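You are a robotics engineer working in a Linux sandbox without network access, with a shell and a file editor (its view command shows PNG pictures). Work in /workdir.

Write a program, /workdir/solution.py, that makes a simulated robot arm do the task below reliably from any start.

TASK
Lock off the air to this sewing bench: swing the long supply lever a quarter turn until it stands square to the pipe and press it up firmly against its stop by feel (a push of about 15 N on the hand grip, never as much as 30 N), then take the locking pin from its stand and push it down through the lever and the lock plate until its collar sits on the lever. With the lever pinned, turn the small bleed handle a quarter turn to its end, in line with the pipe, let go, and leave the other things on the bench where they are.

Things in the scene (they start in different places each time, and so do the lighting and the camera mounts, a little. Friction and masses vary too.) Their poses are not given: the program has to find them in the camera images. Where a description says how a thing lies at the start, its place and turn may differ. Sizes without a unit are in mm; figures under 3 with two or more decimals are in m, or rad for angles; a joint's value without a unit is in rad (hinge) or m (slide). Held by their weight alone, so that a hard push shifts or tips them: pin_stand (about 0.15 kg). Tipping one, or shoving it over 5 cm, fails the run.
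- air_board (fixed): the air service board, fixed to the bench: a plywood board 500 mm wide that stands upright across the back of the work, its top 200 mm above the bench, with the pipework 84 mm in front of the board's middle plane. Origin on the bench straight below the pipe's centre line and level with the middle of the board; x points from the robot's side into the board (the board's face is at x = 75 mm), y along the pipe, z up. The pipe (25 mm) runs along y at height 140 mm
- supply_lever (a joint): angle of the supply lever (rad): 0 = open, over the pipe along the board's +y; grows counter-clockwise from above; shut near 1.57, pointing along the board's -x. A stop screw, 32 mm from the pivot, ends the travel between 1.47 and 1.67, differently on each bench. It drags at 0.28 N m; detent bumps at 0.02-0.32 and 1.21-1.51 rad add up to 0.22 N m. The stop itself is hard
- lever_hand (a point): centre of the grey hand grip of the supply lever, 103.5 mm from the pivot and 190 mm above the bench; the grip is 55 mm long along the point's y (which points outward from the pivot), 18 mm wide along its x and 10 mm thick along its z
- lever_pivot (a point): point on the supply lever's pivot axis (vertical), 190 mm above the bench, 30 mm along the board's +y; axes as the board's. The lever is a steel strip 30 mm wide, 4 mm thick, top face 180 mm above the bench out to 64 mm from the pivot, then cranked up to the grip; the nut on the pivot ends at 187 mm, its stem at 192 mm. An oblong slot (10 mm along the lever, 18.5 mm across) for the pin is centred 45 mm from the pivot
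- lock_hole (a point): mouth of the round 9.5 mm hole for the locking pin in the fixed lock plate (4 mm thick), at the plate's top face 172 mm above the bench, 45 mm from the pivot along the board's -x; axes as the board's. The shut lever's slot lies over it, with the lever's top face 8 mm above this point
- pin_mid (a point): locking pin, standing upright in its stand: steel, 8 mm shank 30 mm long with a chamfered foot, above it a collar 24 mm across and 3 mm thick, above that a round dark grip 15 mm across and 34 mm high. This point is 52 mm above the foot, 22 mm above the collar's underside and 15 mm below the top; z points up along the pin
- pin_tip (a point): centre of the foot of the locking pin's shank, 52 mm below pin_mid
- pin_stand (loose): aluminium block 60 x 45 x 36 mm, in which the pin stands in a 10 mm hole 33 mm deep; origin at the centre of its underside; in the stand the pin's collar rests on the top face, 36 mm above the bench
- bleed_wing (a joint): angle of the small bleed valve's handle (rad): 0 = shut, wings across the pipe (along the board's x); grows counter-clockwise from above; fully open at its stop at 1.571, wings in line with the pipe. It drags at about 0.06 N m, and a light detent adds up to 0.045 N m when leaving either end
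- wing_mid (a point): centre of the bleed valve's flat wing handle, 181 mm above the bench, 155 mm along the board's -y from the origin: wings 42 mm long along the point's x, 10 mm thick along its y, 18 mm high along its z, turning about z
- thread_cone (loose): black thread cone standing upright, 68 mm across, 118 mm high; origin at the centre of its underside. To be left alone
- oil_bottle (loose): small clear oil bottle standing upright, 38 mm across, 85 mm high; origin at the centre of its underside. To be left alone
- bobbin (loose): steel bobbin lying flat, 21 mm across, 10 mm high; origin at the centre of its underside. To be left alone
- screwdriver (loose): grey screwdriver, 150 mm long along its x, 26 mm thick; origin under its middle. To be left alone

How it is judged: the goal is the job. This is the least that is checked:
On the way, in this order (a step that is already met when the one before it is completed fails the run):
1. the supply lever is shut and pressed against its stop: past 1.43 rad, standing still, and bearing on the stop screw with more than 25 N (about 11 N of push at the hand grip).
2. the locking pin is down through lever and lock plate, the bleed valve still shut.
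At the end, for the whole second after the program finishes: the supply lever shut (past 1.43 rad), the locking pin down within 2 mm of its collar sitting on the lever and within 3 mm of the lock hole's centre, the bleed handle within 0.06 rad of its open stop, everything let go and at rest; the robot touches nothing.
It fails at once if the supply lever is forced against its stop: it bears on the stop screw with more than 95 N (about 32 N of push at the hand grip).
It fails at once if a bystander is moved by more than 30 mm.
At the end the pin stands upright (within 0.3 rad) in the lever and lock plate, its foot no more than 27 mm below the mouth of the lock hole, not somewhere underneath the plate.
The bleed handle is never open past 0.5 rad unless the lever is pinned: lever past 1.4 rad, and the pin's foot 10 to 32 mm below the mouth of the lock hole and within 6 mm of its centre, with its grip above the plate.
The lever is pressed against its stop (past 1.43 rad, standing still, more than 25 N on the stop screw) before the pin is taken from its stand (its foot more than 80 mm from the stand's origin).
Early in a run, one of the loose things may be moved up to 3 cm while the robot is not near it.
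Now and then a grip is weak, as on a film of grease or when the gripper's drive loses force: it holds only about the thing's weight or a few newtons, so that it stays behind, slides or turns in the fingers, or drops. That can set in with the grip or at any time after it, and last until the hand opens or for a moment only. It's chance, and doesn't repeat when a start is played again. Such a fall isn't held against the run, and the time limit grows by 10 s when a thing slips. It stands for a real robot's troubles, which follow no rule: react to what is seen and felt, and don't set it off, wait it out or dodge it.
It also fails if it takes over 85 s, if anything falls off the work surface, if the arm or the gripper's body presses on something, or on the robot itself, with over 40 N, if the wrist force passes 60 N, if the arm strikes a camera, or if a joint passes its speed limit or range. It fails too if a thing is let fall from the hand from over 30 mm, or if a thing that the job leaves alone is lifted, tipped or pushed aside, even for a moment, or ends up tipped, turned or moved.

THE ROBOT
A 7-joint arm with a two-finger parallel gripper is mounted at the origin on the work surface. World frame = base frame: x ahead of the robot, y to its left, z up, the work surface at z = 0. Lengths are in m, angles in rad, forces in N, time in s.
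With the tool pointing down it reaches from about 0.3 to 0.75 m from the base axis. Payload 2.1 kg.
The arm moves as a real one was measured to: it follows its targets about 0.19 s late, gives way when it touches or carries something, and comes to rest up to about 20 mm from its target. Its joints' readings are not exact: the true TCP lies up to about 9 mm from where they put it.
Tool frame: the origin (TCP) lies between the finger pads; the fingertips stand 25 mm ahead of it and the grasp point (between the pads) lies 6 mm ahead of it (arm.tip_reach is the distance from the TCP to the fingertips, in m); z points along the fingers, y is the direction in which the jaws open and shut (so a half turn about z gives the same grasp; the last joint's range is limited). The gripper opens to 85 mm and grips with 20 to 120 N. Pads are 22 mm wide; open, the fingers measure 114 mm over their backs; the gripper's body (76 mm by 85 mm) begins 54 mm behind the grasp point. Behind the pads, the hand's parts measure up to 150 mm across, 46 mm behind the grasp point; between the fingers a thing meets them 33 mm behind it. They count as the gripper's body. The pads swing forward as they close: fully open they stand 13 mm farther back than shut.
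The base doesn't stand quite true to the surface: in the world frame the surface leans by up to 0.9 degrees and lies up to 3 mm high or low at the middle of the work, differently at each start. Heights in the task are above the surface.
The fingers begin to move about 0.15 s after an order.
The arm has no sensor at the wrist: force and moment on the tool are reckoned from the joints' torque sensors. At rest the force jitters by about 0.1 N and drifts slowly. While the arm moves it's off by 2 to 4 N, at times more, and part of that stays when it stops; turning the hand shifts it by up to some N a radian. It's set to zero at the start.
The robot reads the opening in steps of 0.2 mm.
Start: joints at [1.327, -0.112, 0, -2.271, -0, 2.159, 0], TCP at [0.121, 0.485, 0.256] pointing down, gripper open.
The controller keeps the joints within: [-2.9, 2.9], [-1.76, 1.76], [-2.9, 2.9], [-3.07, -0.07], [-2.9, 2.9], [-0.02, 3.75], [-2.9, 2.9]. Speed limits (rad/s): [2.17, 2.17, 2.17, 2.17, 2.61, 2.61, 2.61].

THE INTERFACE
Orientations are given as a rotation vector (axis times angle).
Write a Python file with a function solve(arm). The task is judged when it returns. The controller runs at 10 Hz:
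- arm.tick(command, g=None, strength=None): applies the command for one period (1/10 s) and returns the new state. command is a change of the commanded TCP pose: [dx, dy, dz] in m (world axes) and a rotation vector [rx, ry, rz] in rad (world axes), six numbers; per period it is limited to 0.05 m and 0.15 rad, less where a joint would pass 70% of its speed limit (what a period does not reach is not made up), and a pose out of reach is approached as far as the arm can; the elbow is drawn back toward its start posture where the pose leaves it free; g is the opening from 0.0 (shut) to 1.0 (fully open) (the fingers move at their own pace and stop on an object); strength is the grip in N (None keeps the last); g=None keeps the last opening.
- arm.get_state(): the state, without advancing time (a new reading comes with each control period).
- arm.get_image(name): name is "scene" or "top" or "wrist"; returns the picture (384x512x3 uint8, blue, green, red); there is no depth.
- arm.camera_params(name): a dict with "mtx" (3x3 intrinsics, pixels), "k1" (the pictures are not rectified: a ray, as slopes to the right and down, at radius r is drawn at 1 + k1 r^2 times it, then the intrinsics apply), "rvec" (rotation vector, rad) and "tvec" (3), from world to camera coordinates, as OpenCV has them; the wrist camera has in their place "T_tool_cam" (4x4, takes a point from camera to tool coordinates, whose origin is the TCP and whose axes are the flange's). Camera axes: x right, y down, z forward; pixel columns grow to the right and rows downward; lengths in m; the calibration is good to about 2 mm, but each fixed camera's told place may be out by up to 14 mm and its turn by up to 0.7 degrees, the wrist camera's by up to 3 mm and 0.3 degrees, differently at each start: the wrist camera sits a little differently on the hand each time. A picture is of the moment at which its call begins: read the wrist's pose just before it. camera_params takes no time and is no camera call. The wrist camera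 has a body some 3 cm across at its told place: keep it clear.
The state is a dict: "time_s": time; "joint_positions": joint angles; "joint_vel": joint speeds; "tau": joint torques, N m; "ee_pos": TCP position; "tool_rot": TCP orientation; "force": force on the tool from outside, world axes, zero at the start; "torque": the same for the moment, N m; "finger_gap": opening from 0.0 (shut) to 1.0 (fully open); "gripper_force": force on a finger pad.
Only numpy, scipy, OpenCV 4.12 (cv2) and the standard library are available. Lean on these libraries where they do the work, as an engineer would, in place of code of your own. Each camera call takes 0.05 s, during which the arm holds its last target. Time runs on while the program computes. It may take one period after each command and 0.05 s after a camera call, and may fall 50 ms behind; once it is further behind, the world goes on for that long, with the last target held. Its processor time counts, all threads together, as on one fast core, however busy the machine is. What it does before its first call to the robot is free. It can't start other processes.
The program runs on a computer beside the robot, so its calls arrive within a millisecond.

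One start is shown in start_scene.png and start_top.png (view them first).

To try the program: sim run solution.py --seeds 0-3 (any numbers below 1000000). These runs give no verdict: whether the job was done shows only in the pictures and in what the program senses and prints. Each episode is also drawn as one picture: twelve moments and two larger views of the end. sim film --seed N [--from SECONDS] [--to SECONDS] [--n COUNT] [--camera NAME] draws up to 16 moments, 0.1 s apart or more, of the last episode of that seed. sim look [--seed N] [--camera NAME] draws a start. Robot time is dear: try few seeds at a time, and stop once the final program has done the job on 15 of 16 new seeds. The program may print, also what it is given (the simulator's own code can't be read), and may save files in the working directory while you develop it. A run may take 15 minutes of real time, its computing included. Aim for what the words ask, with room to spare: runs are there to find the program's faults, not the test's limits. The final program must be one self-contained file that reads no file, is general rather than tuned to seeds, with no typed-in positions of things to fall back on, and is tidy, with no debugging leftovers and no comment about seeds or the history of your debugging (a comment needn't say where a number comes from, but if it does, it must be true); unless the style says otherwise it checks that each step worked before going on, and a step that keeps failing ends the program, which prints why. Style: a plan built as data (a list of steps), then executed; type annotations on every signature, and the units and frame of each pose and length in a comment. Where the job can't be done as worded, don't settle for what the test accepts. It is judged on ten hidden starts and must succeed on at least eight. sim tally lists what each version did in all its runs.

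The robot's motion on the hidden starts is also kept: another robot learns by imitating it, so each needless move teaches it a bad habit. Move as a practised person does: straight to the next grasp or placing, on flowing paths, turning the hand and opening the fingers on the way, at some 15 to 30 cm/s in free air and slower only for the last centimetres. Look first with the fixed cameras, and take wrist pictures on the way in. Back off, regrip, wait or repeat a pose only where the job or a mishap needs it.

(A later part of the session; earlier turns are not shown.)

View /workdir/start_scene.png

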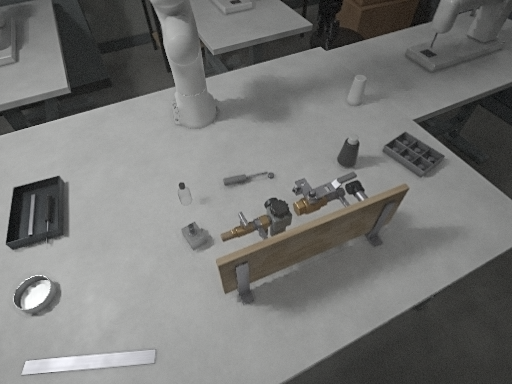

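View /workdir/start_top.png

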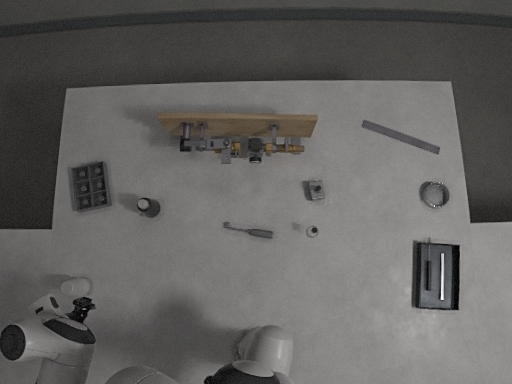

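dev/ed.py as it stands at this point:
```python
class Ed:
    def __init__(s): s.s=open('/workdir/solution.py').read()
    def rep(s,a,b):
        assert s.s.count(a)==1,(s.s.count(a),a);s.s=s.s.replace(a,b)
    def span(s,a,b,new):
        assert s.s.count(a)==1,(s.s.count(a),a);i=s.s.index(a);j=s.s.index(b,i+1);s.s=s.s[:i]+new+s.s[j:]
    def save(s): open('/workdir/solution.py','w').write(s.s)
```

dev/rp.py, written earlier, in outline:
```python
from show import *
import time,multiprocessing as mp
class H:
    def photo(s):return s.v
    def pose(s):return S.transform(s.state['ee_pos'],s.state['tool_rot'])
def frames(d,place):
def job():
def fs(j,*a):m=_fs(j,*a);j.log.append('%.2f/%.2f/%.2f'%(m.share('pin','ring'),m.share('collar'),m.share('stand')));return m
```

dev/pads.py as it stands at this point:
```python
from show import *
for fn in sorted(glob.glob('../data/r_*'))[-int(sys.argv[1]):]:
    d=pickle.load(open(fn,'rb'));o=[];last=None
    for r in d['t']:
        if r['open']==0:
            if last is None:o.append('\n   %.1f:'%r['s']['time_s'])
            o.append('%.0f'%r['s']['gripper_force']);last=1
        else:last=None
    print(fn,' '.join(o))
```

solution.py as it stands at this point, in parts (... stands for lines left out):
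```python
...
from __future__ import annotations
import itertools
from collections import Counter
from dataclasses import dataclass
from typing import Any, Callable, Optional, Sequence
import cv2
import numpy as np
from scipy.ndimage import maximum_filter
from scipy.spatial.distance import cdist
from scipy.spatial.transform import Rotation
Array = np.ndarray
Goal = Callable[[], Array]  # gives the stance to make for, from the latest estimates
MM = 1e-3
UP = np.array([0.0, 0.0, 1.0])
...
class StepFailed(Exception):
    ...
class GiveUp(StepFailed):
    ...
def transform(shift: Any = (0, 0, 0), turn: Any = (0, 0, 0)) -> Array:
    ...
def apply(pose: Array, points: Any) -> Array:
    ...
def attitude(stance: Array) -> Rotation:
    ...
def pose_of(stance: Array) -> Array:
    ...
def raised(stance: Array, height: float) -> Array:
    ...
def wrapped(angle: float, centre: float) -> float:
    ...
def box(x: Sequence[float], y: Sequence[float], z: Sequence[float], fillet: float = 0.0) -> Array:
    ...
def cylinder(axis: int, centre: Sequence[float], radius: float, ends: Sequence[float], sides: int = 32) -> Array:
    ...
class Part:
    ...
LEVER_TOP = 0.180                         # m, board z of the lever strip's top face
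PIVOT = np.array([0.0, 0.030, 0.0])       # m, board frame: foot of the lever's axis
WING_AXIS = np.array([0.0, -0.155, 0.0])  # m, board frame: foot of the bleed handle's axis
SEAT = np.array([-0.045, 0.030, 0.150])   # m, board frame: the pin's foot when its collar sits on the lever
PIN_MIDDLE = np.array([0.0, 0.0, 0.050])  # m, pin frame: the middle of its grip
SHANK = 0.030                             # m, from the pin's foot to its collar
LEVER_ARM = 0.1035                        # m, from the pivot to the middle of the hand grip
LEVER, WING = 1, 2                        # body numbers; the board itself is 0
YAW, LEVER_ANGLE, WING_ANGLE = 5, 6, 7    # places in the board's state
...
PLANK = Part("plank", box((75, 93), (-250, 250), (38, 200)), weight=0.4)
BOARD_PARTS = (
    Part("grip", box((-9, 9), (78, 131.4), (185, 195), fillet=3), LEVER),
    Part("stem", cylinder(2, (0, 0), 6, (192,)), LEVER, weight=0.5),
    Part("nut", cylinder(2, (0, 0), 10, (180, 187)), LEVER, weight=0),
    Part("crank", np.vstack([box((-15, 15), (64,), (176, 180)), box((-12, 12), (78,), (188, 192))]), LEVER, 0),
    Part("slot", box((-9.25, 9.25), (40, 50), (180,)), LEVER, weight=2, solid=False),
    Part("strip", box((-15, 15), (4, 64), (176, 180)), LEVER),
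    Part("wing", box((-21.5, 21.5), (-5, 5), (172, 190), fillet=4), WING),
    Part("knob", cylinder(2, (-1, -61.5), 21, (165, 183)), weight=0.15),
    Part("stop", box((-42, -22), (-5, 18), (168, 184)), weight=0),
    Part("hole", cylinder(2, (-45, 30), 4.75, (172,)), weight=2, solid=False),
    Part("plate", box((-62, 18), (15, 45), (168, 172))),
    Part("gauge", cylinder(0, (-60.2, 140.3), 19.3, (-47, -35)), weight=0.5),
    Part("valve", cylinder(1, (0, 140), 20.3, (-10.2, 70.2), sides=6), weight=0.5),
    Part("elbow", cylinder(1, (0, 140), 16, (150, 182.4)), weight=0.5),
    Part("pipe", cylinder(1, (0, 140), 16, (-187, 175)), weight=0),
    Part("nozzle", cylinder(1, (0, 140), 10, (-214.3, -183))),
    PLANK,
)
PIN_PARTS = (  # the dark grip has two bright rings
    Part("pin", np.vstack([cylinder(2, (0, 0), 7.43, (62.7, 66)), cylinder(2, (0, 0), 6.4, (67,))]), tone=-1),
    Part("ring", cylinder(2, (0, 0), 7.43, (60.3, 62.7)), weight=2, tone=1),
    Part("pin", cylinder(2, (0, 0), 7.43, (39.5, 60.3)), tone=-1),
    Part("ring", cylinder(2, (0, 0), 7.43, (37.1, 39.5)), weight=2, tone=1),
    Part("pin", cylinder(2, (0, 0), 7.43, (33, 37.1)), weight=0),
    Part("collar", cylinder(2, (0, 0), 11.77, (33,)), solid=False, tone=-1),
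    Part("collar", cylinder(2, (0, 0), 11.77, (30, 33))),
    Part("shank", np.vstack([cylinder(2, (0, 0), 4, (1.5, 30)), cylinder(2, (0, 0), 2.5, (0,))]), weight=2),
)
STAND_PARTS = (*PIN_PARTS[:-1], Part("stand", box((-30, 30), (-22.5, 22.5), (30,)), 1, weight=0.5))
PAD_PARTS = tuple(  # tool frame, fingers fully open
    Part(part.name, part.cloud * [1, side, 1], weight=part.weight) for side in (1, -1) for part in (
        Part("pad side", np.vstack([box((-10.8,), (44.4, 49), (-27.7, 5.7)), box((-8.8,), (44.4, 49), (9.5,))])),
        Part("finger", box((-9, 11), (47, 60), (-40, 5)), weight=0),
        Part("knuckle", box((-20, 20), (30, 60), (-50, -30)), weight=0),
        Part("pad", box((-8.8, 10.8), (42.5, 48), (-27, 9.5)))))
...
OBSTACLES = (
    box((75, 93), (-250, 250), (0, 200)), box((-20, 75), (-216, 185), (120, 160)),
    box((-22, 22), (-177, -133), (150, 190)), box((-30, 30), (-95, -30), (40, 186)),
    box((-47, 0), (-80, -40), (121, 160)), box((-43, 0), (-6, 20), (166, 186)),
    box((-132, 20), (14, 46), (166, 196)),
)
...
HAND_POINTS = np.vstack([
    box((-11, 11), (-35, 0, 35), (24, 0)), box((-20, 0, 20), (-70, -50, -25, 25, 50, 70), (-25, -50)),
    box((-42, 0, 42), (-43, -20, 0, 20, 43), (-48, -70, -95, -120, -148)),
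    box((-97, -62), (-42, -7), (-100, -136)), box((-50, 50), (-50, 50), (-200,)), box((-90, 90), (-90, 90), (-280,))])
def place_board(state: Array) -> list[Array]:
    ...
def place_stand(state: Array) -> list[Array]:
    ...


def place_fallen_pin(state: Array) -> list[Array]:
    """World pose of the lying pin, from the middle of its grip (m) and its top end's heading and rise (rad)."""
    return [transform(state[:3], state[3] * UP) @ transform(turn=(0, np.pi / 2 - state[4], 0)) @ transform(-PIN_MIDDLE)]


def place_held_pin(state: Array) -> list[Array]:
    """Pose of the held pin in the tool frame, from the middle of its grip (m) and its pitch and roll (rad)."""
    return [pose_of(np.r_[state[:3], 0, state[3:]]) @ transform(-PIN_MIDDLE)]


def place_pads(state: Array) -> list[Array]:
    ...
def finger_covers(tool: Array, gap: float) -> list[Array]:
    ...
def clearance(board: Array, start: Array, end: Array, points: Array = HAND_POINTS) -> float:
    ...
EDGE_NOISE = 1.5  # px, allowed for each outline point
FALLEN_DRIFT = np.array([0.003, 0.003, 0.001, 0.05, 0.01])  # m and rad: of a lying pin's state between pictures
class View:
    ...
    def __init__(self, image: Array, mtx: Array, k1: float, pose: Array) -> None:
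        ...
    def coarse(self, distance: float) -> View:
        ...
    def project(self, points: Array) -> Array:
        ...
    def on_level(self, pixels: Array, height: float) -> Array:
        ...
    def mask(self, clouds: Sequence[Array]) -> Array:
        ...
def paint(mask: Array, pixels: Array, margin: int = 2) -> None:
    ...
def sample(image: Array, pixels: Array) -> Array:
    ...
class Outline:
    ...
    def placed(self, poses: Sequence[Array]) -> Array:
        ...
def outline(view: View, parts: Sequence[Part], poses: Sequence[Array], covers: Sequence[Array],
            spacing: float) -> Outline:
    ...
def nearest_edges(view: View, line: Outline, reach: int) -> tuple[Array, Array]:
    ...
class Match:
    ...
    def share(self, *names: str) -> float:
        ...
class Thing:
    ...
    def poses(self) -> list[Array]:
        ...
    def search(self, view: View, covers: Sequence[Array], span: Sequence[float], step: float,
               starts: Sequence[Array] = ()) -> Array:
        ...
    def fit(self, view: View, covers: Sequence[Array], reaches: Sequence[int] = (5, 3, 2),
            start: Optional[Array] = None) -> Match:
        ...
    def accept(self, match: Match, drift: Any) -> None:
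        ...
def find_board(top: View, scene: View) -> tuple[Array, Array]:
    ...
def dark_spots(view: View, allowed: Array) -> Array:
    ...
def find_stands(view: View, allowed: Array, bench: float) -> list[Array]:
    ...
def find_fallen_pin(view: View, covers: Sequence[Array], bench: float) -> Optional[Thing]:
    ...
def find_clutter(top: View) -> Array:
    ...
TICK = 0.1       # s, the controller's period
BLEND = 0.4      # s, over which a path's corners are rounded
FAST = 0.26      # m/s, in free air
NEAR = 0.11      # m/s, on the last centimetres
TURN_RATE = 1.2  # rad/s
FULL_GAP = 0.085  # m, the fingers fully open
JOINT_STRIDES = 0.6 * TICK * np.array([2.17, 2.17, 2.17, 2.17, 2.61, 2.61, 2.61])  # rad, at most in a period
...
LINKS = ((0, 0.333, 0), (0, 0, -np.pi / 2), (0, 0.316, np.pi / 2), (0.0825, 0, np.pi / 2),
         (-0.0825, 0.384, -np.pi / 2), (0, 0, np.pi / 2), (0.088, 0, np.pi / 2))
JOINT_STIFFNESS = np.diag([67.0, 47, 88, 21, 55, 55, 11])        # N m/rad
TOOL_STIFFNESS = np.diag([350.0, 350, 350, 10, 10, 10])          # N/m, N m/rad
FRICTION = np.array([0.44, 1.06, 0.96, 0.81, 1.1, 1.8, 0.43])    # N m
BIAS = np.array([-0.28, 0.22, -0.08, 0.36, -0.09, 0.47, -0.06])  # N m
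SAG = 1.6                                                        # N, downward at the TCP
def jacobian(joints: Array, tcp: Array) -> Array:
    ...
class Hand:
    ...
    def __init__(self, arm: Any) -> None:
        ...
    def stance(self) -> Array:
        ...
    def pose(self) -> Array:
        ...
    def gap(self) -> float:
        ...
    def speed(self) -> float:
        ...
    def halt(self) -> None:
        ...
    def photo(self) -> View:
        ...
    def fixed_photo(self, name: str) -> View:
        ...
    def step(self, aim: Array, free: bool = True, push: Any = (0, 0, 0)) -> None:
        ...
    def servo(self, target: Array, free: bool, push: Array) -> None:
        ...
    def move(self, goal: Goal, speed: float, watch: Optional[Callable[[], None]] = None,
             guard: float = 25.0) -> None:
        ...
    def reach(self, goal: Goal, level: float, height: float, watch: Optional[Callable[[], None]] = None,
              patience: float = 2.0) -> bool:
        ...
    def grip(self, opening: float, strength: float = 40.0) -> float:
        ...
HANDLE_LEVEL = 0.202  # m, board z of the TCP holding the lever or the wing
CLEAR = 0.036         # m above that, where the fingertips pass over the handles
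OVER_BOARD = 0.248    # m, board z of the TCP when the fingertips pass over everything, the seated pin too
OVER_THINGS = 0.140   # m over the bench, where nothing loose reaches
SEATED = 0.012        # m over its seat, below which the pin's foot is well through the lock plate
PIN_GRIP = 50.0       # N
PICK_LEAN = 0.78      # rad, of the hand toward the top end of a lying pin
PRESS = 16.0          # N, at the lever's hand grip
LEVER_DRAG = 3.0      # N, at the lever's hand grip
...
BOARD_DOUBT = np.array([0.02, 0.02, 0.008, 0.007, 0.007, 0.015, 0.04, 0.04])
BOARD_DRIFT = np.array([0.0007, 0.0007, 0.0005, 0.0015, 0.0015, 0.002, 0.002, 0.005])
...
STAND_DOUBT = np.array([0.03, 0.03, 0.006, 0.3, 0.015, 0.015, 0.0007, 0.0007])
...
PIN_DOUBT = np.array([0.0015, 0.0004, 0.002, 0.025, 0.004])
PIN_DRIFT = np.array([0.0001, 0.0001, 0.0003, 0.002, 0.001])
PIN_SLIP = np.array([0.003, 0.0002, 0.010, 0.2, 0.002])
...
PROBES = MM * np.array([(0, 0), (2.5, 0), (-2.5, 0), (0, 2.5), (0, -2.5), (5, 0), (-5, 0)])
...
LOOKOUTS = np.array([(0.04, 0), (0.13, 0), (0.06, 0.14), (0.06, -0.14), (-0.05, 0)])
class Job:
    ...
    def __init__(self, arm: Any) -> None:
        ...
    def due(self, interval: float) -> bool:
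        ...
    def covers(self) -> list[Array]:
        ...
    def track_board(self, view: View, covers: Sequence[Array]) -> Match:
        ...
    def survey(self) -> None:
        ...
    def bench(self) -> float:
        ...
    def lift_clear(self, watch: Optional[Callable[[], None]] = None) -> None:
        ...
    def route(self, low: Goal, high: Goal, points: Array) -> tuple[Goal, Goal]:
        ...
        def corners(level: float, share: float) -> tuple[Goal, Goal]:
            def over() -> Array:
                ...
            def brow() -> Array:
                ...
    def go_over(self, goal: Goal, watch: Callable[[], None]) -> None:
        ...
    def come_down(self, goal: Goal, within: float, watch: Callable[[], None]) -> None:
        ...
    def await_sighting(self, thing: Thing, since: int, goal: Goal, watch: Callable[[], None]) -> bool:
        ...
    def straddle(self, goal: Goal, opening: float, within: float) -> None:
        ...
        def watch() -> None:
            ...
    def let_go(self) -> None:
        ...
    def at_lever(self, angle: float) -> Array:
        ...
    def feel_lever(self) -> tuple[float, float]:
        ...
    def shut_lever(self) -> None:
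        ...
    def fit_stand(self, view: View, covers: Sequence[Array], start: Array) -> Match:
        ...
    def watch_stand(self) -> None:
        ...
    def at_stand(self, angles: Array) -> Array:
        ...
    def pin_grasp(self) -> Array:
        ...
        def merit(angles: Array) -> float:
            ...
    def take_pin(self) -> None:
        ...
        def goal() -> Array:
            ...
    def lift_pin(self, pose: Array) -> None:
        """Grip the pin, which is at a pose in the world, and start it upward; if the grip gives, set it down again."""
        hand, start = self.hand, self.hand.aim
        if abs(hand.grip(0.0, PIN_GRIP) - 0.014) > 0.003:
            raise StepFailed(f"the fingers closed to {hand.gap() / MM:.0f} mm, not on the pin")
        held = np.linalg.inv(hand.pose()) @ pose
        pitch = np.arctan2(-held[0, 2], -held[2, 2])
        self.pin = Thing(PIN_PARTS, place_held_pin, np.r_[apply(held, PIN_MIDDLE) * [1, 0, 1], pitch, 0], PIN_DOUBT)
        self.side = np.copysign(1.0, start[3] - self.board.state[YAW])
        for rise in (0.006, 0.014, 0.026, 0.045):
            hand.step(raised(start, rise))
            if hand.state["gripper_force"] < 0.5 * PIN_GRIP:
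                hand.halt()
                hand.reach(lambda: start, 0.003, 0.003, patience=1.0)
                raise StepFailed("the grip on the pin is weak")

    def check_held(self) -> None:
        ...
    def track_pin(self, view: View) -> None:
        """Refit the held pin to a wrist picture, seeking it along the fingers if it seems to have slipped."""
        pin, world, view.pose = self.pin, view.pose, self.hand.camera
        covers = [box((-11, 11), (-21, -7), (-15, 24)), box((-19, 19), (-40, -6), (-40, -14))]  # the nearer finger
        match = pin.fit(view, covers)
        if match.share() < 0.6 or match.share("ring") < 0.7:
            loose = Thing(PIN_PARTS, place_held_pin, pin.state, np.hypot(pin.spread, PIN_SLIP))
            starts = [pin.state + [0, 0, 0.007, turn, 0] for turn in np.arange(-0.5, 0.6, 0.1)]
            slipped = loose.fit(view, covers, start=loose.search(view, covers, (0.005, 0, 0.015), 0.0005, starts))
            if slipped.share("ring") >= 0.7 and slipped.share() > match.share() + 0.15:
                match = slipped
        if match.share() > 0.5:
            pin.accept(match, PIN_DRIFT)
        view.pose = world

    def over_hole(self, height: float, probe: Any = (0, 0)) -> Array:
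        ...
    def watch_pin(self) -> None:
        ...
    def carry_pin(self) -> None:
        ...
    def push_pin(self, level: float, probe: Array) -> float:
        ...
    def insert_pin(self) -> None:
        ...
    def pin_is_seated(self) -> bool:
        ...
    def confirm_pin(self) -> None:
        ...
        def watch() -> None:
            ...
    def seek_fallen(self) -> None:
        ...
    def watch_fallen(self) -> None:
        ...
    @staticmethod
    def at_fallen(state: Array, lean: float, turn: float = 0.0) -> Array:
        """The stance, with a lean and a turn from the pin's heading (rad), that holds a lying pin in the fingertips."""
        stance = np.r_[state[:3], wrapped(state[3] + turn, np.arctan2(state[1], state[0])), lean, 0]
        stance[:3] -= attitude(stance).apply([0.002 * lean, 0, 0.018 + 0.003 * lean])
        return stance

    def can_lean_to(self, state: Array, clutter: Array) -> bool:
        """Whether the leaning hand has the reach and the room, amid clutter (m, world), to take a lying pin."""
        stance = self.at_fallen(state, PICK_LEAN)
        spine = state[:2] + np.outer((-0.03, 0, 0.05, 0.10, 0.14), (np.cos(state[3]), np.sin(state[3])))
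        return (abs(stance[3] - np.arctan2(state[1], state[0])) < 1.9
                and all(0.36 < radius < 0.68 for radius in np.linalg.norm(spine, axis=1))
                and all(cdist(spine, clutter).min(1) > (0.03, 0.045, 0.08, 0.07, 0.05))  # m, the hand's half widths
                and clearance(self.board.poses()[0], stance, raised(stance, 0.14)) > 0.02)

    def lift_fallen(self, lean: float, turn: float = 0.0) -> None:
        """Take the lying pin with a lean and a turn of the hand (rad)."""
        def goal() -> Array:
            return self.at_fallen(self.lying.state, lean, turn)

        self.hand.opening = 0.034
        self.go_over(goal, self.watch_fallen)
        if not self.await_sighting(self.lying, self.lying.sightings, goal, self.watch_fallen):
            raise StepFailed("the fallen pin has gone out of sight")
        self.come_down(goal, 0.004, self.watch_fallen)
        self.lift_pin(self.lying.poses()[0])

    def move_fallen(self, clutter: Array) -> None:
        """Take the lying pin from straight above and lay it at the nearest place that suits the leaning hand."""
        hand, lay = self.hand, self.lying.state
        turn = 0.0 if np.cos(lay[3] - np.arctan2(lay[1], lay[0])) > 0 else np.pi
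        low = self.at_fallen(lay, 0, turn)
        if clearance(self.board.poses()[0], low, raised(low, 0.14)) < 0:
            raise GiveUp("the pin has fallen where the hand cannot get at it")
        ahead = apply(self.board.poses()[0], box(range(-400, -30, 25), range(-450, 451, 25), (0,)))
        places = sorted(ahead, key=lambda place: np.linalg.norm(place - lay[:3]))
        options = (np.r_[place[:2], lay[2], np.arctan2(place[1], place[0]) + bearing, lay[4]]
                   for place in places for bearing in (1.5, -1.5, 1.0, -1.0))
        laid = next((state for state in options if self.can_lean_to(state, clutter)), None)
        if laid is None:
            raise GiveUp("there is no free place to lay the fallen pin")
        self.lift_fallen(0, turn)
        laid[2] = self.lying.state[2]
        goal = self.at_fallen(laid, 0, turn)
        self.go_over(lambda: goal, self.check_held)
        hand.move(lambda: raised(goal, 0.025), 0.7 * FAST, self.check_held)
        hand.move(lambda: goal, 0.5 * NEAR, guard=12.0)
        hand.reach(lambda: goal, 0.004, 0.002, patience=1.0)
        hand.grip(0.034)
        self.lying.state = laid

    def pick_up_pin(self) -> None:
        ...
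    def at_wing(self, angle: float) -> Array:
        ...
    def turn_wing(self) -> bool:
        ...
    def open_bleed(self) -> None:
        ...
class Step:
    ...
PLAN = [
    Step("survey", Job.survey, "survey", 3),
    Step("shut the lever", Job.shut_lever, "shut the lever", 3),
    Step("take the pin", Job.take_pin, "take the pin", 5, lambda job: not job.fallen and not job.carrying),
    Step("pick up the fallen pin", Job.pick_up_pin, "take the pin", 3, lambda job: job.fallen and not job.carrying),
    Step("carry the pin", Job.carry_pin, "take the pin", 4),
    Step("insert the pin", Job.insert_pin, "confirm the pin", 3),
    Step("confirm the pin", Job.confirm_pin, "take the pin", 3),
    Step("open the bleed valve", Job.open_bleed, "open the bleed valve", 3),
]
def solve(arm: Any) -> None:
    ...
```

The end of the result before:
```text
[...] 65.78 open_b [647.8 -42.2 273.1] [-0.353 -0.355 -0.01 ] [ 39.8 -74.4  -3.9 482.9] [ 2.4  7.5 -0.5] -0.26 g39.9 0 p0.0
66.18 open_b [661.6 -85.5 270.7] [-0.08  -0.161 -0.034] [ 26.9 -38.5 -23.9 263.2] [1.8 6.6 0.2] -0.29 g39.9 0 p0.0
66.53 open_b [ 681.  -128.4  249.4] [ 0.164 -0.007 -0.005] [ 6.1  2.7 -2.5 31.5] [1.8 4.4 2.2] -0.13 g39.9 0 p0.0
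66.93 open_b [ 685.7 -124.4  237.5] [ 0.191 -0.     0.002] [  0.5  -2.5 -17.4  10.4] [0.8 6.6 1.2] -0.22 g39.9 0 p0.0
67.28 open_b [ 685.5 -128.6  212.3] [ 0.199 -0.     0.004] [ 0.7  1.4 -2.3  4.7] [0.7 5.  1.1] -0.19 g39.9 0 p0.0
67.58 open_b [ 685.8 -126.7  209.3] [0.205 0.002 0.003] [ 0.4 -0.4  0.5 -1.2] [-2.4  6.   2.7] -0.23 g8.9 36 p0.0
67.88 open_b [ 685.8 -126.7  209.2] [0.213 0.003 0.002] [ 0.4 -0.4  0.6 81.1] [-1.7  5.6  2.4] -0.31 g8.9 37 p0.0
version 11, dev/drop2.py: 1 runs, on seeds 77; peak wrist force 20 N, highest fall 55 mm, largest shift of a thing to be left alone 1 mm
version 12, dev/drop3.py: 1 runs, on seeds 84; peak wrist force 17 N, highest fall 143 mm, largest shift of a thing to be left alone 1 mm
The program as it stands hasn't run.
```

```bash
cd /workdir/dev; export OMP_NUM_THREADS=1; python3 - <<'E'
from ed import Ed
e=Ed()
e.rep("[0.002 * lean, 0, 0.018 + 0.003 * lean]","[0.002 * lean, 0, 0.0172]")
e.rep("slipped.share() > match.share() + 0.15:","slipped.share() > np.clip(0.7, match.share(), match.share() + 0.15):")
e.span("    def can_lean_to","    def lift_fallen",'''    def can_lean_to(self, state: Array, clutter: Array, spare: float = 0.0) -> bool:
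        """Whether the leaning hand can take a lying pin amid clutter (m, world), with reach and room (m) to spare."""
        stance = self.at_fallen(state, PICK_LEAN)
        spine = state[:2] + np.outer((-0.03, 0, 0.05, 0.10, 0.14), (np.cos(state[3]), np.sin(state[3])))
        half_widths = np.array([0.03, 0.045, 0.08, 0.07, 0.05])  # m, of the hand along that line
        return (abs(stance[3] - np.arctan2(state[1], state[0])) < 1.9
                and all(0.36 + spare < radius < 0.68 - spare for radius in np.linalg.norm(spine, axis=1))
                and all(cdist(spine, clutter).min(1) > half_widths + spare)
                and clearance(self.board.poses()[0], stance, raised(stance, 0.14)) > 0.02 + spare)

''')
e.rep("if self.can_lean_to(state, clutter)), None)","if self.can_lean_to(state, clutter, 0.01)), None)")
e.save()
E
awk 'length>120{print FILENAME": "FNR}' ../solution.py; python3 - <<'E'
from rp import *
import glob
for fn in sorted(glob.glob('../data/r_*'))[1:]:
    k=fn[-8:-4];d=load(k);F=frames(d,'place_held_pin')
    if not F or len(F[0][0]['prior'])!=5:continue
    j=job();j.hand.camera=F[0][0]['pose'];j.pin=S.Thing(S.PIN_PARTS,S.place_held_pin,F[0][0]['prior'],S.PIN_DOUBT);o=[];last=F[0][0]['t']
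    for f,s in F[:22]:
        if f['t']-last>5:j.pin=S.Thing(S.PIN_PARTS,S.place_held_pin,f['prior'],S.PIN_DOUBT);o.append('|')
        last=f['t'];j.track_pin(view(f));o.append('%.0f/%.0f'%(j.pin.state[2]*1e3,j.pin.state[3]*100))
    print(k,' '.join(o))
E
python3 kin2.py | tail -25
```

```text
1126 12/2 11/2 11/2 11/2 11/2 11/2 11/2 11/2 11/2 11/2 11/2 11/2 11/2
1202 12/1 12/1 12/1 12/1 12/1 12/1 12/1 12/1 12/1 12/1 12/1 12/1 12/1 12/1 12/1
3208 13/-0 13/0 13/0 13/1 13/1 12/0 12/0 12/0 12/0 12/0 12/0 12/0 12/0 12/0
3525 11/1 11/2 11/2 11/2 11/2 11/2 11/2 11/2 11/2 11/2 11/2 11/2 11/2 11/2 11/2 11/2 11/2 11/2 11/2 11/2 11/2 11/2
4201 10/0 10/1 9/1 9/1 9/1 9/1 9/1 9/1 9/1 9/1 9/1
3107 12/1 12/2 12/2 12/2 12/2 12/2 12/2 12/2 12/2 12/2 12/2
3454 12/2 12/2 12/1 12/1 12/1 13/1 13/1 13/1 13/1 13/1 13/1
9132 15/-21 8/-19 8/-19 8/-19 8/-19 8/-19 8/-19 8/-19 8/-19 8/-19 8/-19 8/-19 8/-19 8/-19 8/-19 8/-19 8/-19 8/-19 8/-19 8/-19 8/-19 8/-19
1427 11/-0 11/-0
6285 16/-19 15/-19 15/-19 15/-19 16/-19 16/-19 16/-19 16/-19 16/-19 16/-19 16/-19
7389 16/-19 16/-19 16/-19 15/-20 15/-20 17/-21 17/-21 17/-21 17/-21 17/-21 17/-21 17/-21 17/-22 17/-22 17/-22 17/-22 17/-22 17/-21 17/-21 17/-21 17/-21 17/-21
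3441 14/-1 13/-1 | 18/-83 23/-100
7153 16/-19 16/-19 16/-19 15/-20 15/-20 17/-21 17/-21 17/-22 17/-22 18/-22
2112 14/0 13/0 13/0 13/0 13/0 13/0 14/0 14/0 14/0 14/0 14/0 14/0 14/0 14/0 14/0 14/0 14/0 14/0 14/0 14/0 14/-0 14/-0
9188 14/0 13/0 13/0 13/0 13/0 13/0 14/0 14/0 14/0 14/0 14/0 14/0 14/0 14/0 14/0
9431 16/1
7131 16/-0 15/-0 15/-0 | 20/-78 20/-79 28/-92 28/-92 30/-94 30/-94 30/-94 30/-95 30/-95
23 mv1 stride 0.12 sv 0.183 lim 0.89 clear 1000 t 0.1 0.0 the pin has fallen where the hand cannot get at it
24 mv1 stride 0.96 sv 0.128 lim 0.63 clear 15 t 11.4 4.0 ok
25 mv1 stride 0.16 sv 0.172 lim 0.92 clear 1000 t 0.1 0.0 the pin has fallen where the hand cannot get at it
26 mv1 stride 0.88 sv 0.142 lim 0.51 clear 23 t 10.9 4.3 ok
27 mv1 stride 0.89 sv 0.166 lim 0.48 clear 4 t 12.7 3.3 ok
28 mv1 stride 0.17 sv 0.183 lim 0.98 clear 1000 t 0.1 0.0 the pin has fallen where the hand cannot get at it
29 mv1 stride 0.12 sv 0.183 lim 0.54 clear 1000 t 0.1 0.0 the pin has fallen where the hand cannot get at it
30 mv1 stride 0.17 sv 0.154 lim 0.77 clear 1000 t 0.1 0.0 the pin has fallen where the hand cannot get at it
31 mv1 stride 0.23 sv 0.182 lim 0.99 clear 1000 t 0.1 0.0 the pin has fallen where the hand cannot get at it
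32 mv1 stride 0.10 sv 0.149 lim 1.39 clear 1000 t 0.1 0.0 the pin has fallen where the hand cannot get at it
33 mv1 stride 0.93 sv 0.082 lim 0.73 clear 9 t 15.5 3.5 ok
34 mv1 stride 0.89 sv 0.148 lim 0.53 clear 25 t 10.7 4.0 ok
35 mv1 stride 0.24 sv 0.166 lim 1.23 clear 1000 t 0.1 0.0 the pin has fallen where the hand cannot get at it
36 mv1 stride 0.93 sv 0.141 lim 0.73 clear 33 t 11.1 3.6 ok
37 mv1 stride 0.07 sv 0.209 lim 0.64 clear 1000 t 0.1 0.0 the pin has fallen where the hand cannot get at it
38 mv1 stride 0.91 sv 0.129 lim 0.66 clear 3 t 13.4 3.2 ok
39 mv1 stride 0.93 sv 0.130 lim 0.57 clear 5 t 11.2 4.9 slow
40 mv1 stride 0.12 sv 0.183 lim 0.62 clear 1000 t 0.1 0.0 the pin has fallen where the hand cannot get at it
41 mv1 stride 0.18 sv 0.172 lim 1.16 clear 1000 t 0.1 0.0 the pin has fallen where the hand cannot get at it
42 mv1 stride 0.19 sv 0.204 lim 0.65 clear 1000 t 0.1 0.0 the pin has fallen where the hand cannot get at it
43 mv1 stride 0.15 sv 0.171 lim 0.68 clear 1000 t 0.1 0.0 the pin has fallen where the hand cannot get at it
44 mv1 stride 0.90 sv 0.143 lim 0.47 clear 34 t 12.6 4.0 ok
45 mv1 stride 0.09 sv 0.193 lim 0.86 clear 1000 t 0.1 0.0 the pin has fallen where the hand cannot get at it
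46 mv1 stride 0.18 sv 0.182 lim 0.94 clear 1000 t 0.1 0.0 the pin has fallen where the hand cannot get at it
47 mv1 stride 0.16 sv 0.164 lim 1.23 clear 1000 t 0.1 0.0 the pin has fallen where the hand cannot get at it
```

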